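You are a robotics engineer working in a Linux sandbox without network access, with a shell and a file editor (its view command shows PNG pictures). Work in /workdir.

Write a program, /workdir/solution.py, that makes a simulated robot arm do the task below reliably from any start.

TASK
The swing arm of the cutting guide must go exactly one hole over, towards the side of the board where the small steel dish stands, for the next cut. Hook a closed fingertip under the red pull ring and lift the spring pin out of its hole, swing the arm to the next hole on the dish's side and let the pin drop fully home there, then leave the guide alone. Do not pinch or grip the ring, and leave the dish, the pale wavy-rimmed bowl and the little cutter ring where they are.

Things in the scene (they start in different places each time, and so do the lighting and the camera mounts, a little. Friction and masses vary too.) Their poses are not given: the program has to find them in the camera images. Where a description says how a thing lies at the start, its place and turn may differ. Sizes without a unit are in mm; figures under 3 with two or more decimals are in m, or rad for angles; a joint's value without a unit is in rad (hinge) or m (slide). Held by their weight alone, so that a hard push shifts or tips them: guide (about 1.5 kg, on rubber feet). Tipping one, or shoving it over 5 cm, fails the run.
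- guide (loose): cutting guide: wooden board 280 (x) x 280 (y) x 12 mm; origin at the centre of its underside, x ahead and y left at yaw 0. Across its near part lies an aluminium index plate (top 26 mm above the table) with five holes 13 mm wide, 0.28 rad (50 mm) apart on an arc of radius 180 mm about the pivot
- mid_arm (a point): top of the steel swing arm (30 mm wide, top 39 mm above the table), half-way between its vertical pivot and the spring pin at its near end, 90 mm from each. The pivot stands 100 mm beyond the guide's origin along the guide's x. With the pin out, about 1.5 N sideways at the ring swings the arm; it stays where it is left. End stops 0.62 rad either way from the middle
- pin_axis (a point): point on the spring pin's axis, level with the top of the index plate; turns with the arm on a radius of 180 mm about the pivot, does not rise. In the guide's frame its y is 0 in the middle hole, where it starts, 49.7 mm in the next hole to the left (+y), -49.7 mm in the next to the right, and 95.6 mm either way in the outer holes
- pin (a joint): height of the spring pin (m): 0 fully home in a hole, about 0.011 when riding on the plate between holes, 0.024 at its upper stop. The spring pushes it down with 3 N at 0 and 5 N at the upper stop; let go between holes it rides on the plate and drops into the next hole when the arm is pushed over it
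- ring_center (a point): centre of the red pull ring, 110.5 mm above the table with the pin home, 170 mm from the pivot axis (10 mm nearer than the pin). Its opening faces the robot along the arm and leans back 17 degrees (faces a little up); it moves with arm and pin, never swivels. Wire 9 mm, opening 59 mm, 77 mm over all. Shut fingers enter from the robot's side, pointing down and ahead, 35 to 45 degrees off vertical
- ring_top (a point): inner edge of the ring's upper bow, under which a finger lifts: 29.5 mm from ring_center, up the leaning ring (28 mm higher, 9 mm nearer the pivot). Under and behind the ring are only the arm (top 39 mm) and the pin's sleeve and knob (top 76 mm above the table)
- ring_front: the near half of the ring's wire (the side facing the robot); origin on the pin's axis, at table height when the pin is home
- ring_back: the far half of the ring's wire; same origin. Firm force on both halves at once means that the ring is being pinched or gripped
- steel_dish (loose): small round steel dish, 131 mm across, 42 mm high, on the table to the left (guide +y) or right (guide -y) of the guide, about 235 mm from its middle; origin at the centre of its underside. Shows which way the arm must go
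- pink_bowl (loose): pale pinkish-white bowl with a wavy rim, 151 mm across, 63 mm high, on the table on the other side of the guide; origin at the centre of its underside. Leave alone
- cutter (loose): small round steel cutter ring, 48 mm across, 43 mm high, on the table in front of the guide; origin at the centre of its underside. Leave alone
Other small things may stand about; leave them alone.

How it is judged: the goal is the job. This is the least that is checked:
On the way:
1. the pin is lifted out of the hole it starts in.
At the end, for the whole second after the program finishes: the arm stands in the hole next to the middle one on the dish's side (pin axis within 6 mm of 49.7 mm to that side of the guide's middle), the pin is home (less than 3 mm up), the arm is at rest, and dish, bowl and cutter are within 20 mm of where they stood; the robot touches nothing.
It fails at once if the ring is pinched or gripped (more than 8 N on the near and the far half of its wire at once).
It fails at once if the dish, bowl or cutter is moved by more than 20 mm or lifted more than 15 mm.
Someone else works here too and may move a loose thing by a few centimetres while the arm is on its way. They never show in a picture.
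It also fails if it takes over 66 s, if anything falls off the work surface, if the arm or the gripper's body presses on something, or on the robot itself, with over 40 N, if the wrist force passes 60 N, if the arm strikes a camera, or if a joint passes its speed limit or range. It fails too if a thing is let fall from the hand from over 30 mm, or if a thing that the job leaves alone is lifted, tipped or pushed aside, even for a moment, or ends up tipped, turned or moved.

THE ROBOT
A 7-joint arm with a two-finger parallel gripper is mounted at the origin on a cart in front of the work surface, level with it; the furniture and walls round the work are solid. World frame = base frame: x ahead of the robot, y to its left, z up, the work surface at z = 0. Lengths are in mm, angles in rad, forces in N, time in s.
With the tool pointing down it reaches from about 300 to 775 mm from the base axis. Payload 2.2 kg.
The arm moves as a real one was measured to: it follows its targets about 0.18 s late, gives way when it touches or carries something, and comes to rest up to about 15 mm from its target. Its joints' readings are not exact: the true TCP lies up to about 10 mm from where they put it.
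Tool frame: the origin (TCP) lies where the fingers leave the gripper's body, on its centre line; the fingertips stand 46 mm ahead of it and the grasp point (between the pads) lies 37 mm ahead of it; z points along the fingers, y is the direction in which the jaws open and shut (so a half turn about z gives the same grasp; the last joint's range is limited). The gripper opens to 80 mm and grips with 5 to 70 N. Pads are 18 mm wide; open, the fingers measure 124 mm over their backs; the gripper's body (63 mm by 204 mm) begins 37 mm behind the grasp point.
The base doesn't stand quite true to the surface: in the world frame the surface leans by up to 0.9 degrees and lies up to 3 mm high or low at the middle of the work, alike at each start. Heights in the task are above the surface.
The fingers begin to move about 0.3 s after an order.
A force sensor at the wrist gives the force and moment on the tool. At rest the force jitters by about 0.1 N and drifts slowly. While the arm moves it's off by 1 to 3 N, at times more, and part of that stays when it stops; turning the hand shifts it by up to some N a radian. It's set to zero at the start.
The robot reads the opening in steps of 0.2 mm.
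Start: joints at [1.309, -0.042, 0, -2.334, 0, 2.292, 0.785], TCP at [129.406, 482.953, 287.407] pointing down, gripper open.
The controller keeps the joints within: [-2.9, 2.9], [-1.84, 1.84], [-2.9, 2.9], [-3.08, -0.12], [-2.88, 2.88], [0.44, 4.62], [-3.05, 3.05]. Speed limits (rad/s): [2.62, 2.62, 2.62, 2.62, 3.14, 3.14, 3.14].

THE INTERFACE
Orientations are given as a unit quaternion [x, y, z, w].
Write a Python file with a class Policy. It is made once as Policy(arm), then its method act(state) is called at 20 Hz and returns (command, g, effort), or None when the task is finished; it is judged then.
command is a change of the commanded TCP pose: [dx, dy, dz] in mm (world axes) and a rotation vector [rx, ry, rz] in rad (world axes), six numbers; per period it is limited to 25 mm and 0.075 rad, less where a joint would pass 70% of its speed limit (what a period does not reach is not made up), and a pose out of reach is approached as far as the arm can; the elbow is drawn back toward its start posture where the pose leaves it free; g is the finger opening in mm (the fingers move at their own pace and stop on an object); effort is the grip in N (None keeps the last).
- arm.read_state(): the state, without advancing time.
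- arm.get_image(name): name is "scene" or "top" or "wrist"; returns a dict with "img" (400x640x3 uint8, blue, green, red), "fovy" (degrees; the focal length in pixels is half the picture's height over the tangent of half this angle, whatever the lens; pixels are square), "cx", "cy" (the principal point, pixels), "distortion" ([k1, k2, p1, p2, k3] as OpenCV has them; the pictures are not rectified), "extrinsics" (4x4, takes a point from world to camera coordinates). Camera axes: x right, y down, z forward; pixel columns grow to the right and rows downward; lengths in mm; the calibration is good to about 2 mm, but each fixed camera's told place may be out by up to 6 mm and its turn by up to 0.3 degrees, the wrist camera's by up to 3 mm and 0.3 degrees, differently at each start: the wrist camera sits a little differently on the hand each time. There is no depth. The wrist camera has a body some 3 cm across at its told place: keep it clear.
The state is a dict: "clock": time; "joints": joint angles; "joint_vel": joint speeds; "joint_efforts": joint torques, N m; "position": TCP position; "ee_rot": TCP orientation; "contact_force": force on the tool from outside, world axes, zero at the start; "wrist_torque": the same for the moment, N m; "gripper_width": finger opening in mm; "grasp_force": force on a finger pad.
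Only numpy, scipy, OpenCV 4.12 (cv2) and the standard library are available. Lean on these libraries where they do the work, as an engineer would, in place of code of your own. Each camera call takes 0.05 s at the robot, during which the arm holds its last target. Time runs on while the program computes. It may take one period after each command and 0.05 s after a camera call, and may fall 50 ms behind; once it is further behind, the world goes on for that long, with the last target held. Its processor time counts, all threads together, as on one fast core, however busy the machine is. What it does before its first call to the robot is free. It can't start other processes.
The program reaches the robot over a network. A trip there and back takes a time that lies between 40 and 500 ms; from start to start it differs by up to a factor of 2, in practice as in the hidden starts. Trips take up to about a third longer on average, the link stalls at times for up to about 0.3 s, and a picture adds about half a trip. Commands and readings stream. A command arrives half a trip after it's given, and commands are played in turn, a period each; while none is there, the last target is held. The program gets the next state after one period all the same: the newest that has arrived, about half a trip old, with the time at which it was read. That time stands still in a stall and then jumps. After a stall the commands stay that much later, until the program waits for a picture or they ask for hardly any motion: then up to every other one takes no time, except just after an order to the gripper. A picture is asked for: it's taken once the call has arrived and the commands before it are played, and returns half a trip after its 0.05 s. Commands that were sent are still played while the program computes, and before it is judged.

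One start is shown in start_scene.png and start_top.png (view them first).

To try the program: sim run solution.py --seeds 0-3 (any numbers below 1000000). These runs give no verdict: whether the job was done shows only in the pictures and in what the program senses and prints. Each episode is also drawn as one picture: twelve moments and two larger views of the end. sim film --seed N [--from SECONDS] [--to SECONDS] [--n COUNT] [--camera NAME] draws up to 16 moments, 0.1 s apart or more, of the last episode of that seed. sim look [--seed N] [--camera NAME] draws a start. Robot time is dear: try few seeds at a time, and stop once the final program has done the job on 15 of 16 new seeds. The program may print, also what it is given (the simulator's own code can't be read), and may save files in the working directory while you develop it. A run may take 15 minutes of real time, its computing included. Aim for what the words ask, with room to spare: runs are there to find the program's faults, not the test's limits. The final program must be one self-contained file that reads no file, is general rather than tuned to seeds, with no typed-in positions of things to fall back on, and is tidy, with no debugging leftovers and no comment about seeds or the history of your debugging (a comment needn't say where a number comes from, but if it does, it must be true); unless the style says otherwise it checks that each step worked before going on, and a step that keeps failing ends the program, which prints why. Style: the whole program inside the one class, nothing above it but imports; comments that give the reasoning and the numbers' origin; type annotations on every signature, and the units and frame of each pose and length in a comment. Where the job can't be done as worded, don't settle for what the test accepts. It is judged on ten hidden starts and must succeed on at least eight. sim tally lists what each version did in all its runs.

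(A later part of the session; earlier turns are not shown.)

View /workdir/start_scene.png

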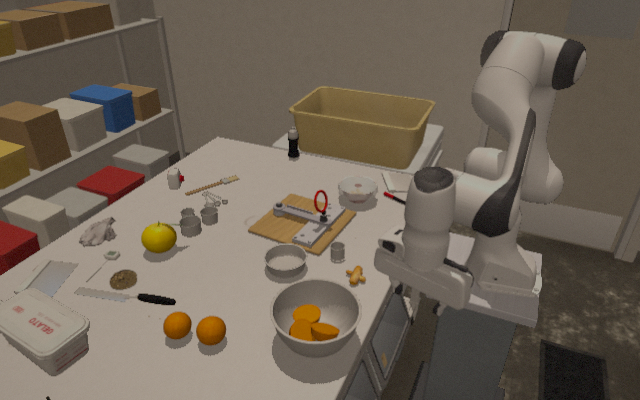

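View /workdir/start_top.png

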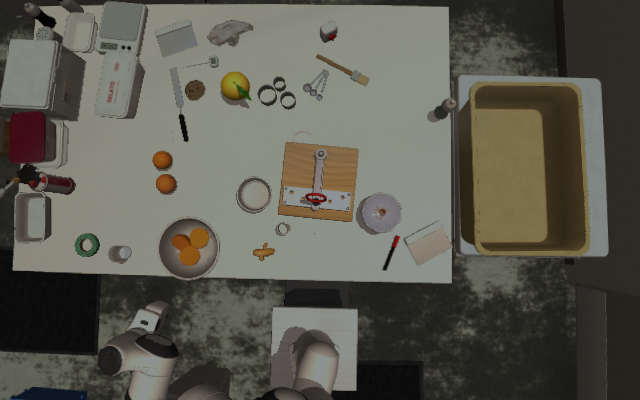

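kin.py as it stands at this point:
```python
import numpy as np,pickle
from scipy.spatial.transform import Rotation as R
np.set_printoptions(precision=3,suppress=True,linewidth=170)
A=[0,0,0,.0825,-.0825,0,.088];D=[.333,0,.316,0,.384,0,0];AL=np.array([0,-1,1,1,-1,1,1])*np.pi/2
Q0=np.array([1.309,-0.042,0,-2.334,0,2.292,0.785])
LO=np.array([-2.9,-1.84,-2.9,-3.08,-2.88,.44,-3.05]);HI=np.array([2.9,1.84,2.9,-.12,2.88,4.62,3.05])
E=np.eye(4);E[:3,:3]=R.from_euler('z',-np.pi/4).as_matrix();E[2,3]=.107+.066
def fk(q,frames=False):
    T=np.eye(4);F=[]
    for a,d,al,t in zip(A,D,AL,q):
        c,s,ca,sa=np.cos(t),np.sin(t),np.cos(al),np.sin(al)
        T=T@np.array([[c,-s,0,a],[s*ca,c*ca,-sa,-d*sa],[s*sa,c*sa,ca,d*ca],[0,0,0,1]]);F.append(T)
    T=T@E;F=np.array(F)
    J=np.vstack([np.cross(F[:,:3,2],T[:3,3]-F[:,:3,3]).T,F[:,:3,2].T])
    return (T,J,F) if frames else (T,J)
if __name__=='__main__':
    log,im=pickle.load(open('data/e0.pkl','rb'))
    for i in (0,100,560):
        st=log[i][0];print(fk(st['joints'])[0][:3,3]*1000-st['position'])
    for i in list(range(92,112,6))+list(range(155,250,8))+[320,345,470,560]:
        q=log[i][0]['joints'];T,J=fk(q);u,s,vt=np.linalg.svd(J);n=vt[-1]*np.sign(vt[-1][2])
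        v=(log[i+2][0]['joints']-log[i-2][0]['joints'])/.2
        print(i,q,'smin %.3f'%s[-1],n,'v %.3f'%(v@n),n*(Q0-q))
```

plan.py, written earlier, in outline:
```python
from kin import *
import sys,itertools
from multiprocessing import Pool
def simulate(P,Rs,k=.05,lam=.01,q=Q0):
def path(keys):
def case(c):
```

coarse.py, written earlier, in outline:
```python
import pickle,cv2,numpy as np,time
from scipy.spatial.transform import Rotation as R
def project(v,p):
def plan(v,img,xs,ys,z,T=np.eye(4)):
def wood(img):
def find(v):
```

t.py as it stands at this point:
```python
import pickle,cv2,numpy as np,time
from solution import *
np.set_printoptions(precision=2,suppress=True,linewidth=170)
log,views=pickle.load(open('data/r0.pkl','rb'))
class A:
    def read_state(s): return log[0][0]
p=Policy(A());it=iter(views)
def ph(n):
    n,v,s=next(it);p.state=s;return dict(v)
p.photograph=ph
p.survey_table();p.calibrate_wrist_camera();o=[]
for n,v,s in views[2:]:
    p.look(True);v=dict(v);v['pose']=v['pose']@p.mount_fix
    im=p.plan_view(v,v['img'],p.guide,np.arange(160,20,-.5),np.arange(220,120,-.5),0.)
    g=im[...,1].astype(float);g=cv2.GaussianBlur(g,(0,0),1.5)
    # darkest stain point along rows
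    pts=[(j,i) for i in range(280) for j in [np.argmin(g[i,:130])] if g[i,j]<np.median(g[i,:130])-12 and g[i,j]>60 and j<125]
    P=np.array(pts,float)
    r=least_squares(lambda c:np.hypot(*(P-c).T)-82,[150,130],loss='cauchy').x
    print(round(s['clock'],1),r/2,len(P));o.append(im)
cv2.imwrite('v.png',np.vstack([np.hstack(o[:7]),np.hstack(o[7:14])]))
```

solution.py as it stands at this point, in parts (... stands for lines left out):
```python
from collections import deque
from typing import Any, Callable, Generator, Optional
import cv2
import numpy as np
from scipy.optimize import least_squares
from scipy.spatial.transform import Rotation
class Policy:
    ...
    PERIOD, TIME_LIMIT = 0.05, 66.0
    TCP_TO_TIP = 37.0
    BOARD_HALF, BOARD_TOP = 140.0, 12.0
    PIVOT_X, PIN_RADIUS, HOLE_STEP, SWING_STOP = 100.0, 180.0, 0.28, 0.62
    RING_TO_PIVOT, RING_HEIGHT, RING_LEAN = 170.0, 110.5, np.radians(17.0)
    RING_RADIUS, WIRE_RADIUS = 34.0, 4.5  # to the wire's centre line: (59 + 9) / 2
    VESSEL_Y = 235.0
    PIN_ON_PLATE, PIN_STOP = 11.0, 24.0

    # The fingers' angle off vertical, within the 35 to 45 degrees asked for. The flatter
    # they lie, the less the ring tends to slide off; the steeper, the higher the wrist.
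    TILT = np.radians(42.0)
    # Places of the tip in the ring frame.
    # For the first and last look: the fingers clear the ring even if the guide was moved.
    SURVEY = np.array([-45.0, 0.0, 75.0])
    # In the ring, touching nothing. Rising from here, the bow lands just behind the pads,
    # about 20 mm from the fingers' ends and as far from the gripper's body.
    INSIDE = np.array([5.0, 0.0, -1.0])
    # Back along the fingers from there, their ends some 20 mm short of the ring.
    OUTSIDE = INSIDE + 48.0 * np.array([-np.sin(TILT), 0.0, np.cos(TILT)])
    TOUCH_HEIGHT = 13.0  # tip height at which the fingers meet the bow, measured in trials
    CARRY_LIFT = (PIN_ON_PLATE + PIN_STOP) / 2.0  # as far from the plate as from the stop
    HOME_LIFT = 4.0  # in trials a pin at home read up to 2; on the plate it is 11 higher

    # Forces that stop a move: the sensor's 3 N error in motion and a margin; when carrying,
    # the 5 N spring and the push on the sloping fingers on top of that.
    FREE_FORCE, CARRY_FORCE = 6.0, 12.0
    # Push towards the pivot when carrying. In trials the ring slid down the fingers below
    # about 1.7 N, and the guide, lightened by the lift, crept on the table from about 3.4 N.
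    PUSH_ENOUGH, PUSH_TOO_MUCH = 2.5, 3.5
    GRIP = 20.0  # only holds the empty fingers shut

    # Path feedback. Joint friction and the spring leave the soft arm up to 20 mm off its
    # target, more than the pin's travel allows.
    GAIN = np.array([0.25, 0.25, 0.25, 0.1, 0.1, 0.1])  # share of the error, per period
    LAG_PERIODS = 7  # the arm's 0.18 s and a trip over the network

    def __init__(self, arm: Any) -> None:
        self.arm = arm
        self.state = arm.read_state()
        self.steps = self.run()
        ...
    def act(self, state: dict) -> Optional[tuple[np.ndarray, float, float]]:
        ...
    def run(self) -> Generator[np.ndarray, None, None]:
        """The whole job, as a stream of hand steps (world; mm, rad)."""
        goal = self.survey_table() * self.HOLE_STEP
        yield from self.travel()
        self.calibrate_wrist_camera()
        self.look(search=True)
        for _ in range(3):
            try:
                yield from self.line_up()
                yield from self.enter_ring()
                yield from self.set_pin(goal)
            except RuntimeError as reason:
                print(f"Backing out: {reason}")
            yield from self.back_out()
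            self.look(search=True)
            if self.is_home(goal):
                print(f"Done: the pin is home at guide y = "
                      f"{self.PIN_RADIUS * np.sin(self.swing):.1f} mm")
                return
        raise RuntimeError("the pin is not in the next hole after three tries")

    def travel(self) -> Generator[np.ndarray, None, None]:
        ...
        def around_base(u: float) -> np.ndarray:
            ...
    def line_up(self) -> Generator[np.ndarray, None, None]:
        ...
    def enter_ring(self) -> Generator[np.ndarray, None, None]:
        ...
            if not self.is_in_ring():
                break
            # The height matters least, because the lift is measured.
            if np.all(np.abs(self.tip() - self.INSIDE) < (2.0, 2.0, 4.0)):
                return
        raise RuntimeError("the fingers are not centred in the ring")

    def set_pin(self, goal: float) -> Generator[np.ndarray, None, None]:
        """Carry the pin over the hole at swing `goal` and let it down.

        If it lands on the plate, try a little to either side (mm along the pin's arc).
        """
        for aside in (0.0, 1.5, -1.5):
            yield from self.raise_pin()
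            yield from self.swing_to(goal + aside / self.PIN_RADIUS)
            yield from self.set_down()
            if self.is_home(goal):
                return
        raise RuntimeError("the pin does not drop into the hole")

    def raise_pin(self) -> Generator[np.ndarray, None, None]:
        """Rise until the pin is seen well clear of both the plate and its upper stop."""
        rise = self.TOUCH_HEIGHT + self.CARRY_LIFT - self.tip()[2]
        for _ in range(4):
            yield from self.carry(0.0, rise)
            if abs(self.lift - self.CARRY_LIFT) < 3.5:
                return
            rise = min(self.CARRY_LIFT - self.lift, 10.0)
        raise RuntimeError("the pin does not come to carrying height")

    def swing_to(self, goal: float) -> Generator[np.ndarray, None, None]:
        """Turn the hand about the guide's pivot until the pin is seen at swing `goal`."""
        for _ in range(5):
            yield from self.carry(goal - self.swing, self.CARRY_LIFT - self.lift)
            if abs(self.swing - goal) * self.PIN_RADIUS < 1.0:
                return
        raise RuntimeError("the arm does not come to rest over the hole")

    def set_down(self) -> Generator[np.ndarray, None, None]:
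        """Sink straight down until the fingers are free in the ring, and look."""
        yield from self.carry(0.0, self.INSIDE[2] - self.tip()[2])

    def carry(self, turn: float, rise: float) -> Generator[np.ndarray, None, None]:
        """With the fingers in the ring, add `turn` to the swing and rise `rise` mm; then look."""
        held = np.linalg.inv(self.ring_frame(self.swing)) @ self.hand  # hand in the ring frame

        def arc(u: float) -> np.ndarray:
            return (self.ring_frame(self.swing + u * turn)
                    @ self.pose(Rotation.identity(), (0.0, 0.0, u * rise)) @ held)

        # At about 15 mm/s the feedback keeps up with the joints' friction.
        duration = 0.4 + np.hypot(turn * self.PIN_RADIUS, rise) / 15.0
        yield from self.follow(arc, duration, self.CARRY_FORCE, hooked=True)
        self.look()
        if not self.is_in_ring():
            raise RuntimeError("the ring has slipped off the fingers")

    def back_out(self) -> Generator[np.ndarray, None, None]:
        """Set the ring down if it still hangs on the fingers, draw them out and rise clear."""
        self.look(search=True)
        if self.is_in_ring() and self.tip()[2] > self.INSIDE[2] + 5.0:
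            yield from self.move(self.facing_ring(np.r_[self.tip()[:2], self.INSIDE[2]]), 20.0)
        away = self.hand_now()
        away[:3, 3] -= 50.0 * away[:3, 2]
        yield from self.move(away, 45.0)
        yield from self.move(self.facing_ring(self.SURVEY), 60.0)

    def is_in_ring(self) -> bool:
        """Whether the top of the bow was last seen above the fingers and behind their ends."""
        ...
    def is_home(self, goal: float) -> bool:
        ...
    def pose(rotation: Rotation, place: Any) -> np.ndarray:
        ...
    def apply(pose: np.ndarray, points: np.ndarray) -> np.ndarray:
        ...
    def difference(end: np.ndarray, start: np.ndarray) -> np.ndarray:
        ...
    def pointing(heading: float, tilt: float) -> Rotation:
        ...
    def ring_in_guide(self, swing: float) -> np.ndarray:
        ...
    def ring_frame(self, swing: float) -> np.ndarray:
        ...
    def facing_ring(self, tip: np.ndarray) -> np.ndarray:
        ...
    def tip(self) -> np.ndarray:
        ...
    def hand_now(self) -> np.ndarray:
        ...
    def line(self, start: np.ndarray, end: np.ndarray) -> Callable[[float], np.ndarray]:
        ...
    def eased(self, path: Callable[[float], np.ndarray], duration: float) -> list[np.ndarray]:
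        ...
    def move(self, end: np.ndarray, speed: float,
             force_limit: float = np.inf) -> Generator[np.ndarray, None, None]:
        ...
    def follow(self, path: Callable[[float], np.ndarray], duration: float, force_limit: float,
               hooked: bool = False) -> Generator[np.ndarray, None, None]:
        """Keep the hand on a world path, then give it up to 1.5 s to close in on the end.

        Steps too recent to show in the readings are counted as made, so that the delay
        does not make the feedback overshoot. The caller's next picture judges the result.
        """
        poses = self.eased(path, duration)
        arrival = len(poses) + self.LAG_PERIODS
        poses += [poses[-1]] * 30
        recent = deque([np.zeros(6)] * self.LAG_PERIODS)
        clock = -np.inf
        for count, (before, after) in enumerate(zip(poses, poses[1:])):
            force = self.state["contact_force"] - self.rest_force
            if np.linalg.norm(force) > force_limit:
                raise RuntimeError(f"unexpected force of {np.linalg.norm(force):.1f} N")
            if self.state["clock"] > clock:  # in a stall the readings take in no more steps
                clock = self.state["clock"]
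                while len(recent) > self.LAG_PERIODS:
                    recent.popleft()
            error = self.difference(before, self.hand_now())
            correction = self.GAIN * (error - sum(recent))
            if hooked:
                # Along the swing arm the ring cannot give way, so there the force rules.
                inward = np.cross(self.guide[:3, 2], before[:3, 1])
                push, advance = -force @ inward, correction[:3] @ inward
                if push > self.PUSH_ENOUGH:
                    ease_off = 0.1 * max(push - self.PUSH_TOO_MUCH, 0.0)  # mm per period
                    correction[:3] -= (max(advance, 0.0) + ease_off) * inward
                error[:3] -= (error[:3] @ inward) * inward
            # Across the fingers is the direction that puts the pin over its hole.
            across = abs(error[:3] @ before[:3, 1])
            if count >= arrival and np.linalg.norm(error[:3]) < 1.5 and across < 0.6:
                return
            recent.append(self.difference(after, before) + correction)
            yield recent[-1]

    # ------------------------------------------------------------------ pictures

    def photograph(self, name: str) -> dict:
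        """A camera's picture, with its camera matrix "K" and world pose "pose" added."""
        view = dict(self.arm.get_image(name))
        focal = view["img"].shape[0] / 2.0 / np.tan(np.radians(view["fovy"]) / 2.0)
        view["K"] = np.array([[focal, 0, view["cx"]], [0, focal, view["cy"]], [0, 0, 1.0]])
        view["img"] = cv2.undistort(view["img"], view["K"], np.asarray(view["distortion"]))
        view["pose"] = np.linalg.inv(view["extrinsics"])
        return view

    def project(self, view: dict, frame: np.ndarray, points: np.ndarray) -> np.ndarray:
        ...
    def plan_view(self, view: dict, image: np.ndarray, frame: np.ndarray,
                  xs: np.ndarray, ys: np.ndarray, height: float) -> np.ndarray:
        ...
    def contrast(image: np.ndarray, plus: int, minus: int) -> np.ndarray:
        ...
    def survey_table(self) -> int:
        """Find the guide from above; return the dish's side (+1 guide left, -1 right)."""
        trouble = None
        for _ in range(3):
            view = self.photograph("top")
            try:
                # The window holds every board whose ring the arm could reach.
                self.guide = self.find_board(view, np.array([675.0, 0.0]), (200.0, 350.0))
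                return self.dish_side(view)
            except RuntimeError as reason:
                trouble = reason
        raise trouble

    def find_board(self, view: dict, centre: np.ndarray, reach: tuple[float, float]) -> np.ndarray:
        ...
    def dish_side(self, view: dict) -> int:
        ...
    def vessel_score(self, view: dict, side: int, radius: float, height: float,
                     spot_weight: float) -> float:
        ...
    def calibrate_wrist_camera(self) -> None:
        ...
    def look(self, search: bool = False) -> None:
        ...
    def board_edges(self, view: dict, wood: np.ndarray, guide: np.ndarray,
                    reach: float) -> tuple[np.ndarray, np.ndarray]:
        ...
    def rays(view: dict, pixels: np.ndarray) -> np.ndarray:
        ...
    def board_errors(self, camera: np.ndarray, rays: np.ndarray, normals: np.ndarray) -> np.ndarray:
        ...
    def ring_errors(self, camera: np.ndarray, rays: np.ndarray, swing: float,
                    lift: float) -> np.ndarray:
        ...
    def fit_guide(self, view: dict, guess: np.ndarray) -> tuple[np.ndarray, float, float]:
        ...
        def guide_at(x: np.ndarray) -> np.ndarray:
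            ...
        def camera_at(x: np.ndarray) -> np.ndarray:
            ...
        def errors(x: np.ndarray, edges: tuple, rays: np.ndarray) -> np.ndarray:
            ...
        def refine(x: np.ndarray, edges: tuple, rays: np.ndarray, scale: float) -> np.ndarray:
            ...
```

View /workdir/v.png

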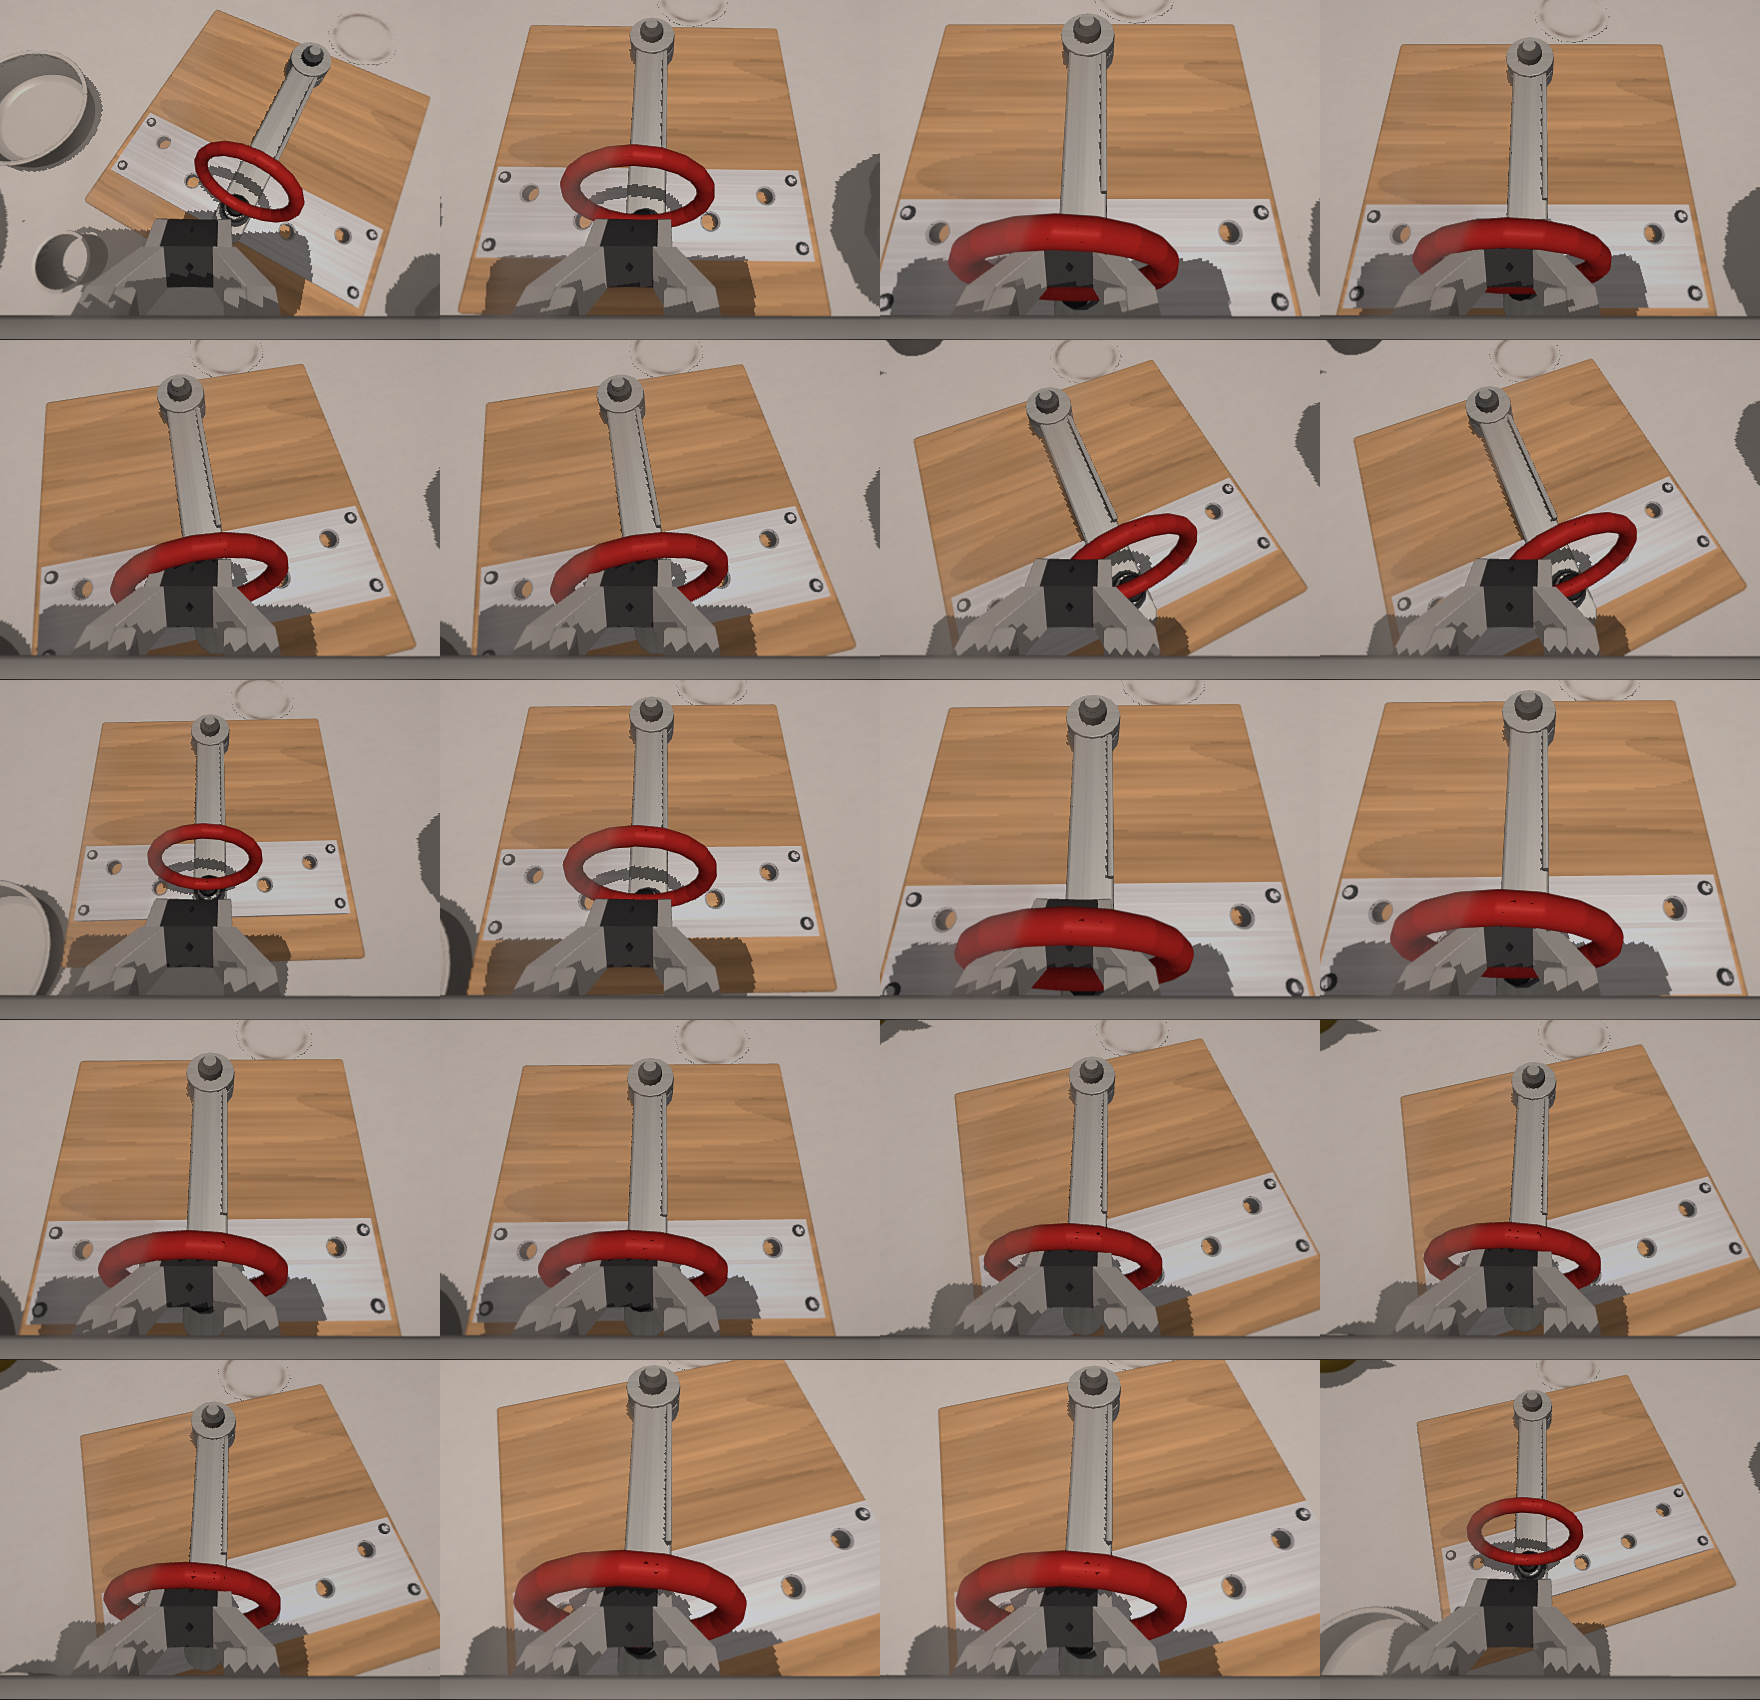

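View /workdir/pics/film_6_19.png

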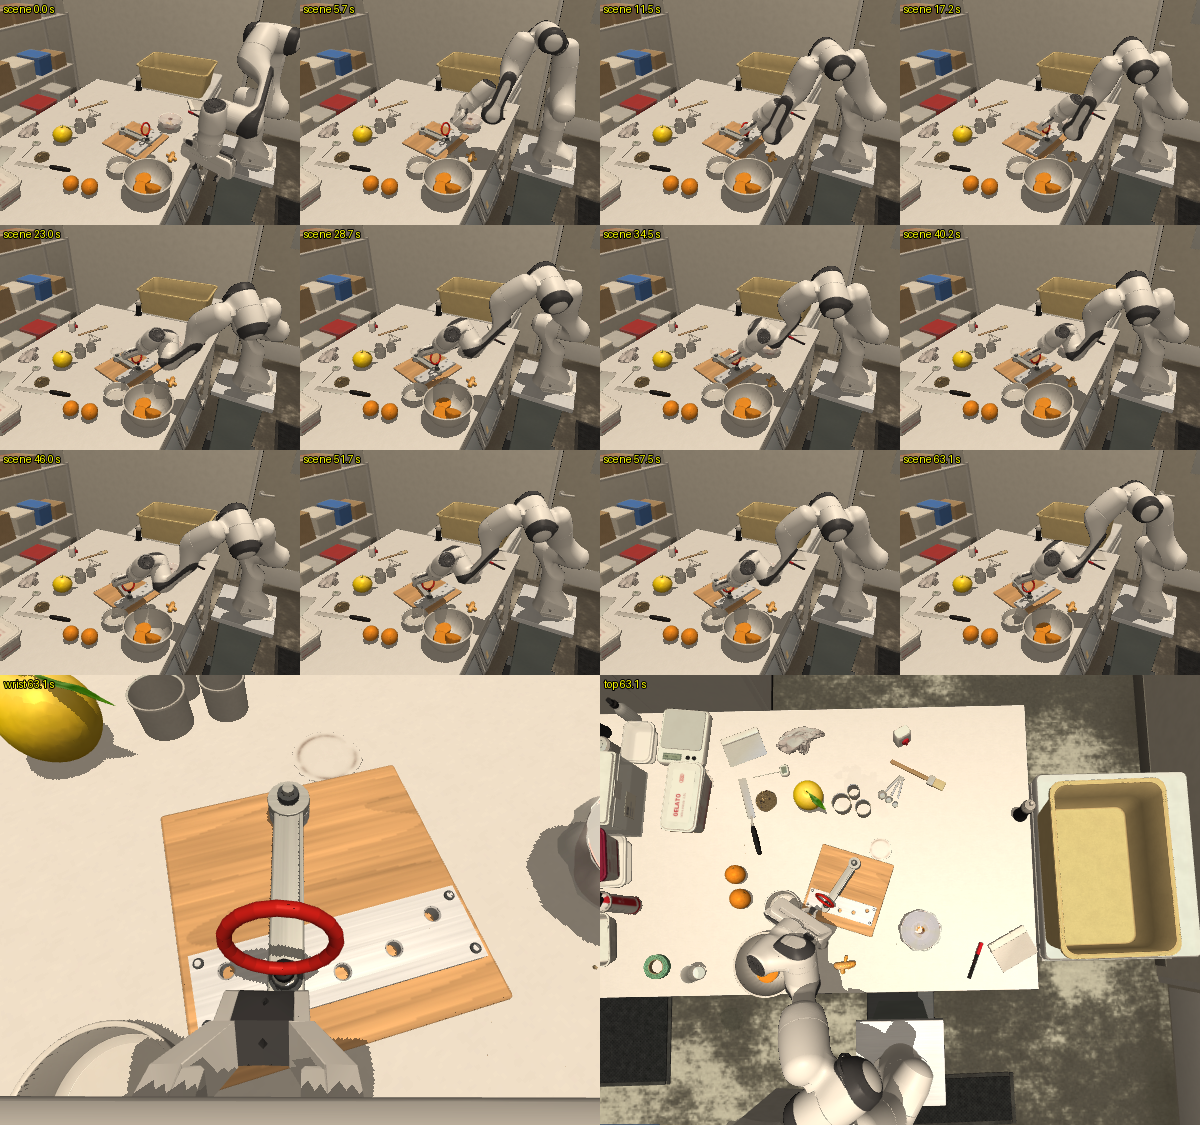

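```bash
cd /workdir; cat > fitplant.py <<'E'
from kin import *
from plan import simulate
from scipy.optimize import least_squares
runs=[]
for k in (0,1,2):
    log,_=pickle.load(open(f'data/r{k}.pkl','rb'));log=log[:-1][:560]
    p=fk(Q0)[0][:3,3]*1000;p=np.array([129.406,482.953,287.407]);r=R.from_matrix(fk(Q0)[0][:3,:3]);P=[];Rs=[];
    t=np.array([l[0]['clock'] for l in log]);C=[]
    for i,(st,c) in enumerate(log):
        n=int(round((t[i+1]-t[i])/.05)) if i+1<len(t) and t[i+1]-t[i]>.14 else 1
        for _ in range(n-1): P.append(p);Rs.append(r.as_matrix())
        p=p+c[0][:3];r=R.from_rotvec(c[0][3:])*r;P.append(p);Rs.append(r.as_matrix());C.append(len(P)-1)
    Qc=simulate(P,Rs,k=.05);tt=np.arange(len(P))
    Q=np.array([l[0]['joints'] for l in log]);F=np.array([l[0]['contact_force'] for l in log]);F=F-F[200]
    F[:215]=0
    Q=np.array([np.interp(tt,C,q) for q in Q.T]).T;F=np.array([np.interp(tt,C,q) for q in F.T]).T
    J=[];tau=[]
    for q,f in zip(Q,F):
        T,j=fk(q);j=j.copy();j[:3]+=np.cross(j[3:].T,T[:3,2]*.037).T;J.append(j);tau.append(j[:3].T@f)
    runs.append((Qc,Q,np.array(J),np.array(tau)))
    print(np.abs(Qc[:-5]-Q[5:])[150:].max(0))
def plant(Qc,tau,x):
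    d,c,a=x[:7],x[7:14],x[14:21];q=Q0.copy();o=[]
    for qc,t in zip(Qc,tau):
        e=qc-q+c*t;q=q+a*(e-np.clip(e,-d,d));o.append(q)
    return np.array(o)
def res(x,dl=2):
    o=[]
    for Qc,Q,J,tau in runs:
        m=plant(Qc[:-dl],tau[dl:],x)-Q[dl:];m=np.einsum('nij,nj->ni',J[dl:],m)[150:]*[1000,1000,1000,200,200,200]
        o.append(m[20:]-m[:-20]);o.append(.3*m)
    return np.vstack(o).ravel()
x0=np.r_[[.007]*7,[.003]*4,[.01]*3,[.25]*7]
for dl in (1,2,3):
    s=least_squares(res,x0,args=(dl,),bounds=(0,np.r_[[.05]*7,[.1]*7,[1]*7]),x_scale=x0,max_nfev=25,loss='soft_l1')
    print(dl,np.sqrt(np.mean(res(x0,dl)**2)),np.sqrt(np.mean(s.fun**2)));print(np.array2string(s.x.reshape(3,7),precision=4));np.save(f'plant{dl}.npy',s.x)
E
OMP_NUM_THREADS=1 python3 fitplant.py
```

```text
[0.073 0.086 0.079 0.072 0.098 0.029 0.11 ]
[0.217 0.152 0.181 0.069 0.155 0.085 0.181]
[0.578 0.224 0.594 0.039 0.379 0.167 0.256]
1 3.177645563558254 2.2149147305268015
[[0.0048 0.0155 0.002  0.0172 0.0075 0.0133 0.024 ]
 [0.     0.0046 0.0056 0.0036 0.     0.0163 0.0005]
 [0.1194 0.1206 0.1096 0.1125 0.1289 0.1158 0.1347]]
2 2.9612699874610127 2.175843619542654
[[0.005  0.0152 0.0023 0.0173 0.0077 0.0133 0.024 ]
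 [0.     0.0048 0.0056 0.0034 0.     0.0164 0.0005]
 [0.137  0.1373 0.1258 0.1282 0.1478 0.1348 0.1532]]
3 2.769815408016414 2.1507224167914742
[[0.0051 0.0148 0.0025 0.0173 0.0079 0.0131 0.0237]
 [0.     0.005  0.0054 0.0033 0.     0.0162 0.0991]
 [0.1586 0.158  0.1455 0.1472 0.172  0.1573 0.1763]]
```

```bash
cd /workdir; cat > edit.py <<'E'
s=open('solution.py').read()
def rep(a,b):
    global s
    assert s.count(a)==1,a
    s=s.replace(a,b)
def between(a,b,new):
    global s
    i=s.index(a);j=s.index(b,i);s=s[:i]+new+s[j:]
rep('np.radians(42.0)','np.radians(43.0)')
rep('np.array([5.0, 0.0, -1.0])','np.array([6.5, 0.0, -1.5])')
rep('''    TOUCH_HEIGHT = 13.0  # tip height at which the fingers meet the bow, measured in trials
''','''    # Measured in trials: rising from INSIDE, the fingers meet the bow at this tip height, and
    # as they taper, the ring sinks SLOPE mm for each mm that they draw back.
    TOUCH_HEIGHT, SLOPE = 11.0, 2.0
    SHALLOWEST = -2.0  # tip x at which the bow lies some 5 mm from the fingers' ends
''')
rep('GAIN = np.array([0.25, 0.25, 0.25, 0.1, 0.1, 0.1])','GAIN = np.array([0.3, 0.3, 0.3, 0.1, 0.1, 0.1])')
rep('''        for _ in range(3):
            try:
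                yield from self.line_up()
                yield from self.enter_ring()
''','''        for _ in range(3):
            try:
                yield from self.line_up()
''')
between('    def set_pin(','    def back_out(','''    def set_pin(self, goal: float) -> Generator[np.ndarray, None, None]:
        """Carry the pin over the hole at swing `goal` and let it down.

        If it does not get home, seat the fingers afresh and aim a little to one side.
        """
        for aside in (0.0, 1.0, -1.0):  # mm along the pin's arc
            yield from self.enter_ring()
            yield from self.raise_pin()
            yield from self.swing_towards(goal + aside / self.PIN_RADIUS)
            yield from self.carry(0.0, self.INSIDE[2] - self.tip()[2], 15.0)
            if self.is_home(goal):
                return
        raise RuntimeError("the pin does not get into the next hole")

    def raise_pin(self) -> Generator[np.ndarray, None, None]:
        """Rise until the pin is seen well clear of both the plate and its upper stop."""
        rise = self.TOUCH_HEIGHT + self.CARRY_LIFT - self.tip()[2]
        for _ in range(4):
            yield from self.carry(0.0, rise, 15.0)
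            if -2.0 < self.lift - self.CARRY_LIFT < 4.5:  # a slip can only lower it
                return
            rise = min(self.CARRY_LIFT - self.lift, 10.0)
        raise RuntimeError("the pin does not come to carrying height")

    def swing_towards(self, goal: float) -> Generator[np.ndarray, None, None]:
        """Turn the hand about the guide's pivot in stages until the pin is at swing `goal`.

        Ends early if the arm does not follow or the ring is about to slide off. It goes
        slowly, because joints that reverse stick for a while and pull the hand off its arc.
        The first stage is short: should the pin fall back into its hole, the hand drags
        the guide by no more than that.
        """
        for stage, speed in ((12.0, 4.0),) + ((22.0, 7.0),) * 6:  # mm, mm/s
            before = self.swing
            way = np.clip((goal - before) * self.PIN_RADIUS, -stage, stage)
            if abs(way) < 0.9:  # in trials the pin had 1.5 mm of play either way in a hole
                return
            yield from self.carry(way / self.PIN_RADIUS, self.CARRY_LIFT - self.lift, speed)
            stuck = abs(way) > 8.0 and (self.swing - before) * self.PIN_RADIUS / way < 0.35
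            if stuck or self.tip()[0] < self.SHALLOWEST:
                return

    def carry(self, turn: float, rise: float, speed: float) -> Generator[np.ndarray, None, None]:
        """In the ring, add `turn` to the swing and rise `rise` mm at `speed` mm/s; then look."""
        held = np.linalg.inv(self.ring_frame(self.swing)) @ self.hand  # hand in the ring frame

        def arc(u: float) -> np.ndarray:
            return (self.ring_frame(self.swing + u * turn)
                    @ self.pose(Rotation.identity(), (0.0, 0.0, u * rise)) @ held)

        duration = 0.3 + np.hypot(turn * self.PIN_RADIUS, rise) / speed
        yield from self.follow(arc, duration, self.CARRY_FORCE, in_ring=True)
        self.look()
        if not self.is_in_ring():
            raise RuntimeError("the ring has slipped off the fingers")

''')
rep('hooked: bool = False','in_ring: bool = False')
between('            error = self.difference(before, self.hand_now())','            # Across the fingers','''            error, pending = self.difference(before, self.hand_now()), sum(recent)
            up = self.guide[:3, 2]
            if in_ring and -force @ up > 2.5:  # the fingers bear the spring's 3 to 5 N
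                inward = np.cross(up, before[:3, 1])  # along the swing arm to the pivot
                behind = error[:3] @ inward
                error[:3] += self.SLOPE * max(behind, 0.0) * up - behind * inward
                correction = self.GAIN * (error - pending)
                advance = self.lean(behind - pending[:3] @ inward, -force @ inward)
                correction[:3] += (advance - correction[:3] @ inward) * inward
            else:
                correction = self.GAIN * (error - pending)
''')
rep('''            yield recent[-1]

''','''            yield recent[-1]

    def lean(self, behind: float, push: float) -> float:
        """This period's advance (mm) towards the pivot while the ring hangs on the fingers.

        The ring cannot give way in that direction and will not slide back up the fingers.
        So aim 1 mm beyond the path, which the hand is `behind` mm short of, to keep it from
        sliding down, but only as far as the measured `push` (N) allows.
        """
        allowed = max(self.PUSH_ENOUGH - push, 0.0) - max(push - self.PUSH_TOO_MUCH, 0.0)
        return min(self.GAIN[0] * (behind + 1.0), 0.15 * allowed)

''')
open('solution.py','w').write(s)
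w=open('wrap.txt').read().replace("'F',s.state['contact_force']-s.rest_force","'F',(s.state['contact_force']-s.rest_force)@s.ring_frame(s.swing)[:3,:3]")
open('wrap.txt','w').write(w)
E
python3 edit.py; cat solution.py wrap.txt > dev.py; sim run dev.py --seeds 19,44
```

```text
seed 19: ran (37.86 s, 0.05 s of it while the program computed)
  peaks (forces smoothed over 0.04 s; joint_speed as a share of its limit): {'wrist_N': 6.58, 'joint_speed': 0.4}
  printed:
    side 1 [603. 146.]
    fix [ 1.1 -1.4]
      6.3 run        n1 y   0.1 h   1.0 tip [-46.4   5.3  76.4] F [ 0.  -0.4  0.2] g [603.9 138.    4.2] [-0.4 -0.6 -9.4]
     10.0 line_up    n1 y  -0.6 h  -0.1 tip [-26.2  -0.4  33.4] F [ 0.2  0.4 -0.2] g [603.8 137.7   5.1] [-0.7 -0.5 -9.5]
     12.4 enter_ring n1 y  -1.0 h  -0.0 tip [ 7.7 -0.9 -0.8] F [-0.3 -0.3  0.2] g [602.6 138.4   5.3] [-0.8 -0.5 -9.4]
     16.3 raise_pin  n1 y   0.2 h  17.8 tip [ 7.3 -0.4 28.5] F [-2.5  1.  -5.4] g [603.2 137.8   5.2] [-0.7 -0.6 -9.4]
     20.3 swing_towards n1 y  10.5 h  15.5 tip [ 5.2  1.  31.7] F [-3.1 -2.1 -5. ] g [603.3 138.4   5.4] [-0.6 -0.6 -9.3]
     24.4 swing_towards n1 y  32.3 h  16.9 tip [ 5.   1.  32.9] F [-2.6 -2.  -5.6] g [604.2 139.    5.9] [-0.5 -0.5 -9.2]
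     27.8 swing_towards n1 y  50.1 h  16.3 tip [ 5.   1.2 32.9] F [-2.9 -2.  -5.3] g [604.6 138.9   6.1] [-0.4 -0.4 -9.1]
     32.1 set_pin    n1 y  50.8 h   0.4 tip [ 7.5  1.1 -1.4] F [ 0.  -0.3  0.5] g [603.9 139.8   5.8] [-0.5 -0.3 -9.2]
     32.1 back_out   n1 y  50.9 h   0.4 tip [ 7.5  1.2 -1.4] F [ 0.  -0.3  0.5] g [603.9 139.7   5.8] [-0.5 -0.3 -9.2]
     36.4 run        n1 y  50.9 h   0.7 tip [-46.2  -1.1  73.2] F [-0.  -0.1 -0. ] g [604.9 139.9   6.1] [-0.5 -0.1 -9.3]
    Done: the pin is home at guide y = 50.9 mm
    qmin [ 0.3 -0.  -1.3 -2.7 -0.   2.3  0.6] qmax [ 1.9  0.9  0.  -2.3  0.9  3.7  2. ]
    saved 3
seed 44: ran (44.95 s, 0.12 s of it while the program computed)
  peaks (forces smoothed over 0.04 s; joint_speed as a share of its limit): {'wrist_N': 6.3, 'joint_speed': 0.31}
  printed:
    side 1 [ 687. -114.]
    fix [ 0.  -1.8]
      6.3 run        n1 y  -1.2 h   1.6 tip [-41.1   3.8  72.9] F [-0.7 -1.2  0.2] g [ 682.5 -120.7    4.6] [-1.3  0.3 11.4]
      9.6 line_up    n1 y  -0.7 h   1.6 tip [-24.2   1.   36.4] F [0.3 0.4 0.1] g [ 680.5 -120.7    2.8] [-1.3  0.2 11.5]
     11.4 line_up    n1 y  -0.8 h   1.8 tip [-25.3   1.2  33.1] F [0.3 0.6 0.1] g [ 680.6 -120.8    2.9] [-1.3  0.1 11.4]
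     13.9 enter_ring n1 y  -1.4 h   1.5 tip [ 5.6  1.5 -1.2] F [-0.  -0.2  0.5] g [ 680.4 -120.8    3.4] [-1.5  0.1 11.3]
     16.8 raise_pin  n1 y   2.0 h  16.6 tip [ 5.8  1.2 27.4] F [-0.7 -1.4 -5.4] g [ 681.1 -121.6    3.3] [-1.4  0.  11.4]
     20.7 swing_towards n1 y  16.4 h  16.0 tip [ 5.5  1.2 27.3] F [-2.6 -1.5 -5.5] g [ 681.7 -121.5    4.1] [-1.3  0.  11.5]
     24.9 swing_towards n1 y  40.6 h  15.5 tip [ 5.3  1.3 27.1] F [-2.1 -1.5 -5.7] g [ 682.7 -121.3    5.7] [-1.1  0.1 11.6]
     27.3 swing_towards n1 y  50.8 h  16.7 tip [ 5.3  1.3 28.2] F [-2.1 -1.8 -5.6] g [ 683.1 -121.     6.2] [-1.1  0.1 11.6]
     28.4 swing_towards n1 y  51.7 h  17.3 tip [ 5.3  1.3 28.8] F [-2.3 -1.5 -5.7] g [ 683.1 -121.1    6.3] [-1.1  0.1 11.7]
     30.6 swing_towards n1 y  52.6 h  17.6 tip [ 5.1  1.2 29.2] F [-2.6 -0.7 -5.7] g [ 683.1 -121.     6.2] [-1.1  0.1 11.7]
     33.0 swing_towards n1 y  52.5 h  18.3 tip [ 4.9  1.  30.1] F [-2.2  1.1 -5.6] g [ 683.  -121.1    6.1] [-1.1  0.1 11.6]
     34.9 swing_towards n1 y  52.3 h  18.9 tip [ 4.5  1.  30.7] F [-1.1  1.5 -5.9] g [ 682.8 -121.2    6. ] [-1.1  0.1 11.6]
     39.0 set_pin    n1 y  51.8 h   1.9 tip [ 8.   1.9 -1. ] F [ 0.  -0.2 -0.2] g [ 682.4 -120.3    5.7] [-1.1  0.1 11.6]
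     39.0 back_out   n1 y  51.8 h   1.8 tip [ 7.7  1.8 -1.2] F [ 0.  -0.2 -0.2] g [ 682.5 -120.2    5.7] [-1.2  0.1 11.6]
     43.4 run        n1 y  51.4 h   0.1 tip [-46.8   2.   72.6] F [-0.1 -0.2 -0.1] g [ 683.4 -120.1    6.4] [-1.1  0.4 11.5]
    Done: the pin is home at guide y = 51.4 mm
    qmin [-1.  -0.  -0.5 -2.6 -0.6  2.2  0.4] qmax [ 1.3  0.7  0.7 -2.   0.2  3.6  0.8]
    saved 4
seed 19 drawn, picture: /workdir/pics/film_8_19.png
seed 44 drawn, picture: /workdir/pics/film_8_44.png
2 run
```

```bash
cd /workdir; cat > t.py <<'E'
from kin import *
from coarse import project
from scipy.optimize import least_squares
g=pickle.load(open('data/g0.pkl','rb'));v=g['scene']
s=least_squares(lambda x:np.r_[project(v,np.array([x[0],x[1],0]))-(364,227.3),project(v,x)-(364.7,195)],[400,0,100]);print('box corner',s.x)
for k in (1,3,4):
    log,_=pickle.load(open(f'data/r{k}.pkl','rb'))
    F=np.array([fk(l[0]['joints'],True)[2][:,:3,3] for l in log])*1000
    i=F[:,5,2].argmin();print(k,'lowest wrist centre',F[i,5],'j7',F[i,6],'elbow min z',F[:,3,2].min(),log[i][0]['clock'])
E
python3 t.py; sim film --seed 19 --from 12 --to 33 --n 4 --camera scene
```

View /workdir/pics/film_8_19.png

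```text
box corner [406.058 -76.185 127.343]
1 lowest wrist centre [ 394.387 -108.977  208.528] j7 [ 459.943 -115.877  266.827] elbow min z 554.3560690269017 25.7
3 lowest wrist centre [333.98  171.623 205.915] j7 [398.25  172.753 266.016] elbow min z 504.53190665167125 12.725
4 lowest wrist centre [409.498 -74.554 207.069] j7 [473.44  -80.498 267.237] elbow min z 535.0234127299515 39.925
picture: /workdir/pics/part_0_19.png
```

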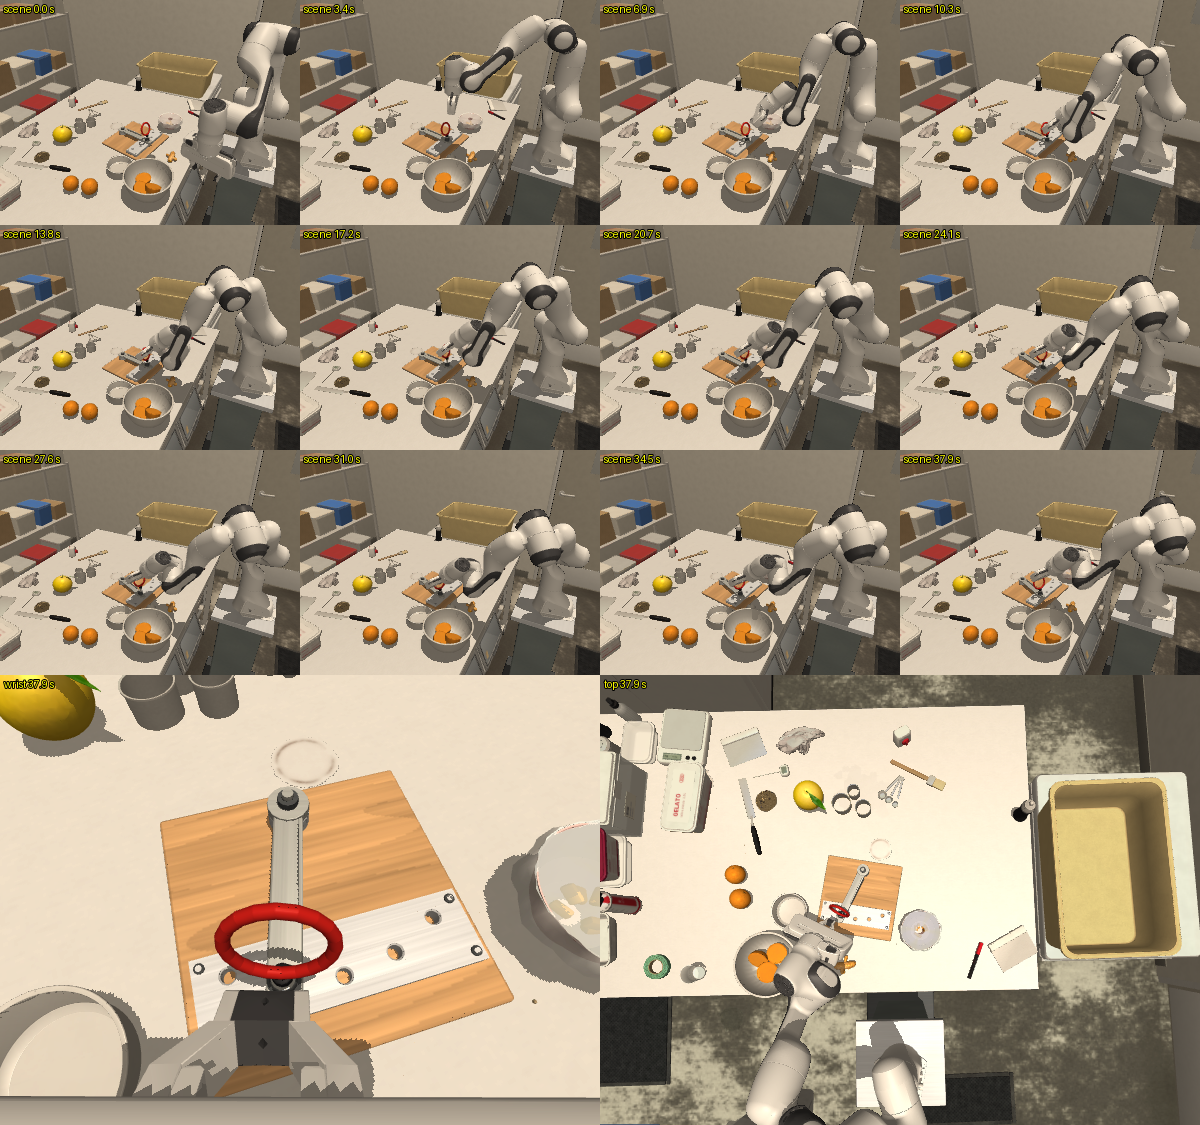

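```bash
cd /workdir; cat > t.py <<'E'
from kin import *
import cv2
from coarse import project
g=pickle.load(open('data/g0.pkl','rb'))
a=cv2.resize(g['scene']['img'][180:240,350:400],None,fx=14,fy=14,interpolation=cv2.INTER_NEAREST)
b=cv2.resize(g['top']['img'][220:280,320:370],None,fx=14,fy=14,interpolation=cv2.INTER_NEAREST)
cv2.imwrite('v.png',np.hstack([a,b]))
for k in (0,1,3,4):
    log,_=pickle.load(open(f'data/r{k}.pkl','rb'));best=(1e9,)
    for l in log[::3]:
        F=fk(l[0]['joints'],True)[2];c=F[5,:3,3]*1000;y=F[4,:3,1]
        for off in (-56,100):
            p=c+off*y;z=p[2]-48*np.sqrt(1-y[2]**2)
            best=min(best,(z,off,p[0],p[1],l[0]['clock'],y[2]))
    print(k,np.array(best))
E
python3 t.py
```

View /workdir/v.png

View /workdir/pics/part_0_19.png

```text
0 [ 152.274  -56.     390.22  -152.916   29.683    0.146]
1 [ 154.645  -56.     394.046 -164.637   25.45     0.111]
3 [139.663 100.    324.887 263.878  32.808  -0.638]
4 [ 151.665  -56.     409.199 -193.811   14.467    0.227]
```

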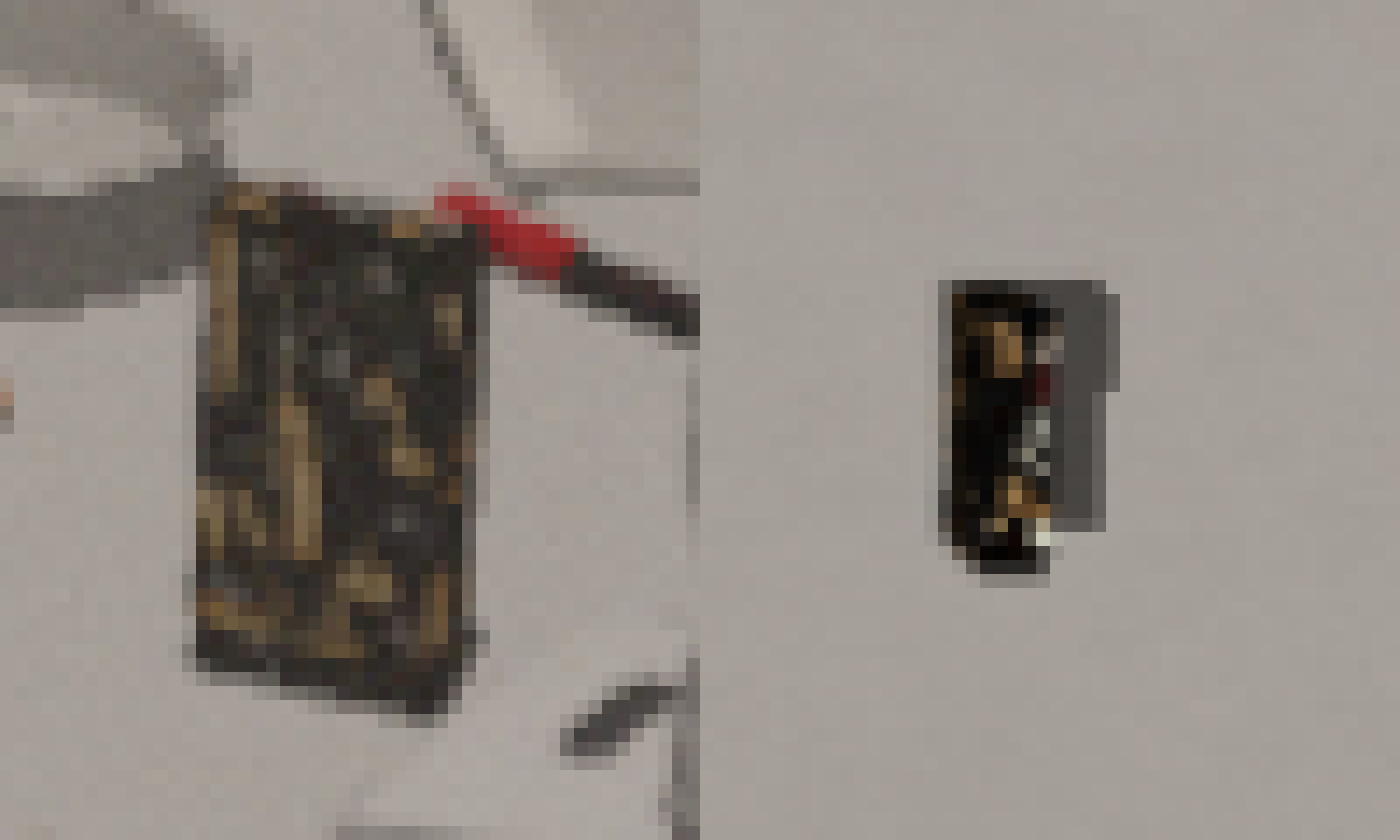

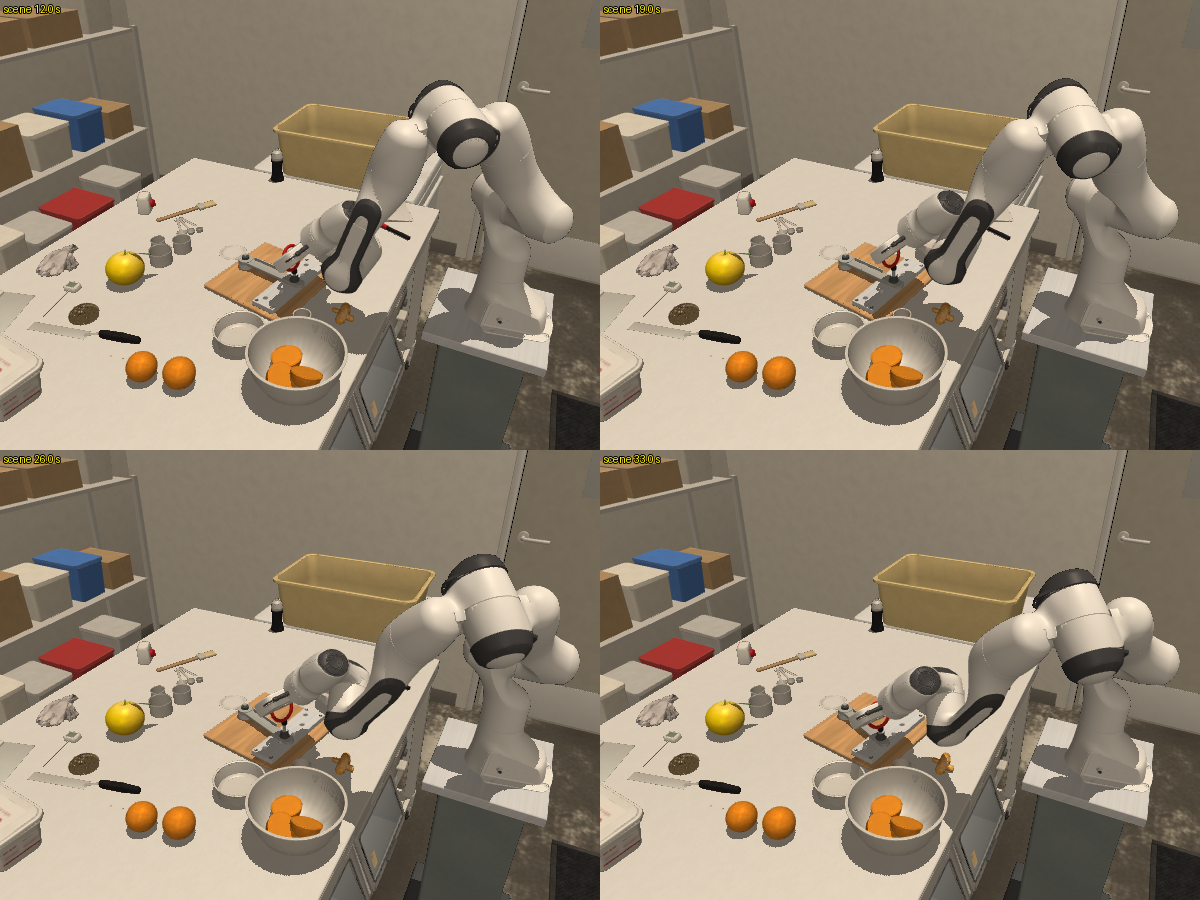

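```bash
cd /workdir; cat > clear.py <<'E'
from plan import *
def case(c):
    gx,gy,a,side,th=c;th=np.radians(th)
    def P(x,z,phi):
        rad=170-x+37*np.sin(th);px,py=gx+100*np.cos(a),gy+100*np.sin(a);b=a-phi
        return px-rad*np.cos(b),py-rad*np.sin(b),110.5+z+37*np.cos(th),b
    ph=side*.28;L=P(-45,75,0);az=np.arctan2(L[1],L[0])
    k=[(3,L[0]+25,L[1],287,az,0),(2.5,*L[:3],az,th),(1,*L[:3],az,th),(3,*P(-26,33,0),th),(2.5,*P(6.5,-1.5,0),th),(3.5,*P(6.5,28,0),th),(11,*P(6.5,28,ph),th),(4,*P(6.5,-1.5,ph),th),(2,*P(-26,33,ph),th),(2,*P(-45,75,ph),th)]
    Q=simulate(*path(k),k=.035);zb=zo=1e9
    for q in Q[100::6]:
        F=fk(q,True)[2];c=F[5,:3,3]*1000;y=F[4,:3,1]
        for off in np.linspace(-56,100,7):
            p=c+off*y;z=p[2]-48*np.sqrt(1-y[2]**2);zo=min(zo,z)
            if 300<p[0]<445 and -125<p[1]<-55: zb=min(zb,z)
    return zb,zo,np.minimum(Q-LO,HI-Q).min()
if __name__=='__main__':
    G=list(itertools.product((600,660,720),(-130,-70,0,140),(-.22,0,.22),(1,-1)))
    with Pool(4) as p:
        for th in (43,40,38):
            r=np.array(p.map(case,[g+(th,) for g in G]));print(th,'over box',np.sort(r[:,0])[[0,2,5,15]],G[r[:,0].argmin()],'any',np.sort(r[:,1])[[0,3]],G[r[:,1].argmin()],'margin',np.sort(r[:,2])[:4])
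E
OMP_NUM_THREADS=1 python3 clear.py
```

```text
43 over box [150.733 151.1   152.175 153.978] (660, 0, 0.22, 1) any [129.71  130.031] (600, 0, -0.22, 1) margin [0.257 0.259 0.259 0.271]
40 over box [161.419 162.531 163.124 165.043] (660, 0, 0.22, 1) any [141.547 141.974] (720, -70, -0.22, 1) margin [0.267 0.269 0.269 0.282]
38 over box [168.214 169.981 170.215 172.044] (660, 0, 0.22, 1) any [149.351 149.865] (600, 0, -0.22, 1) margin [0.275 0.278 0.278 0.291]
```

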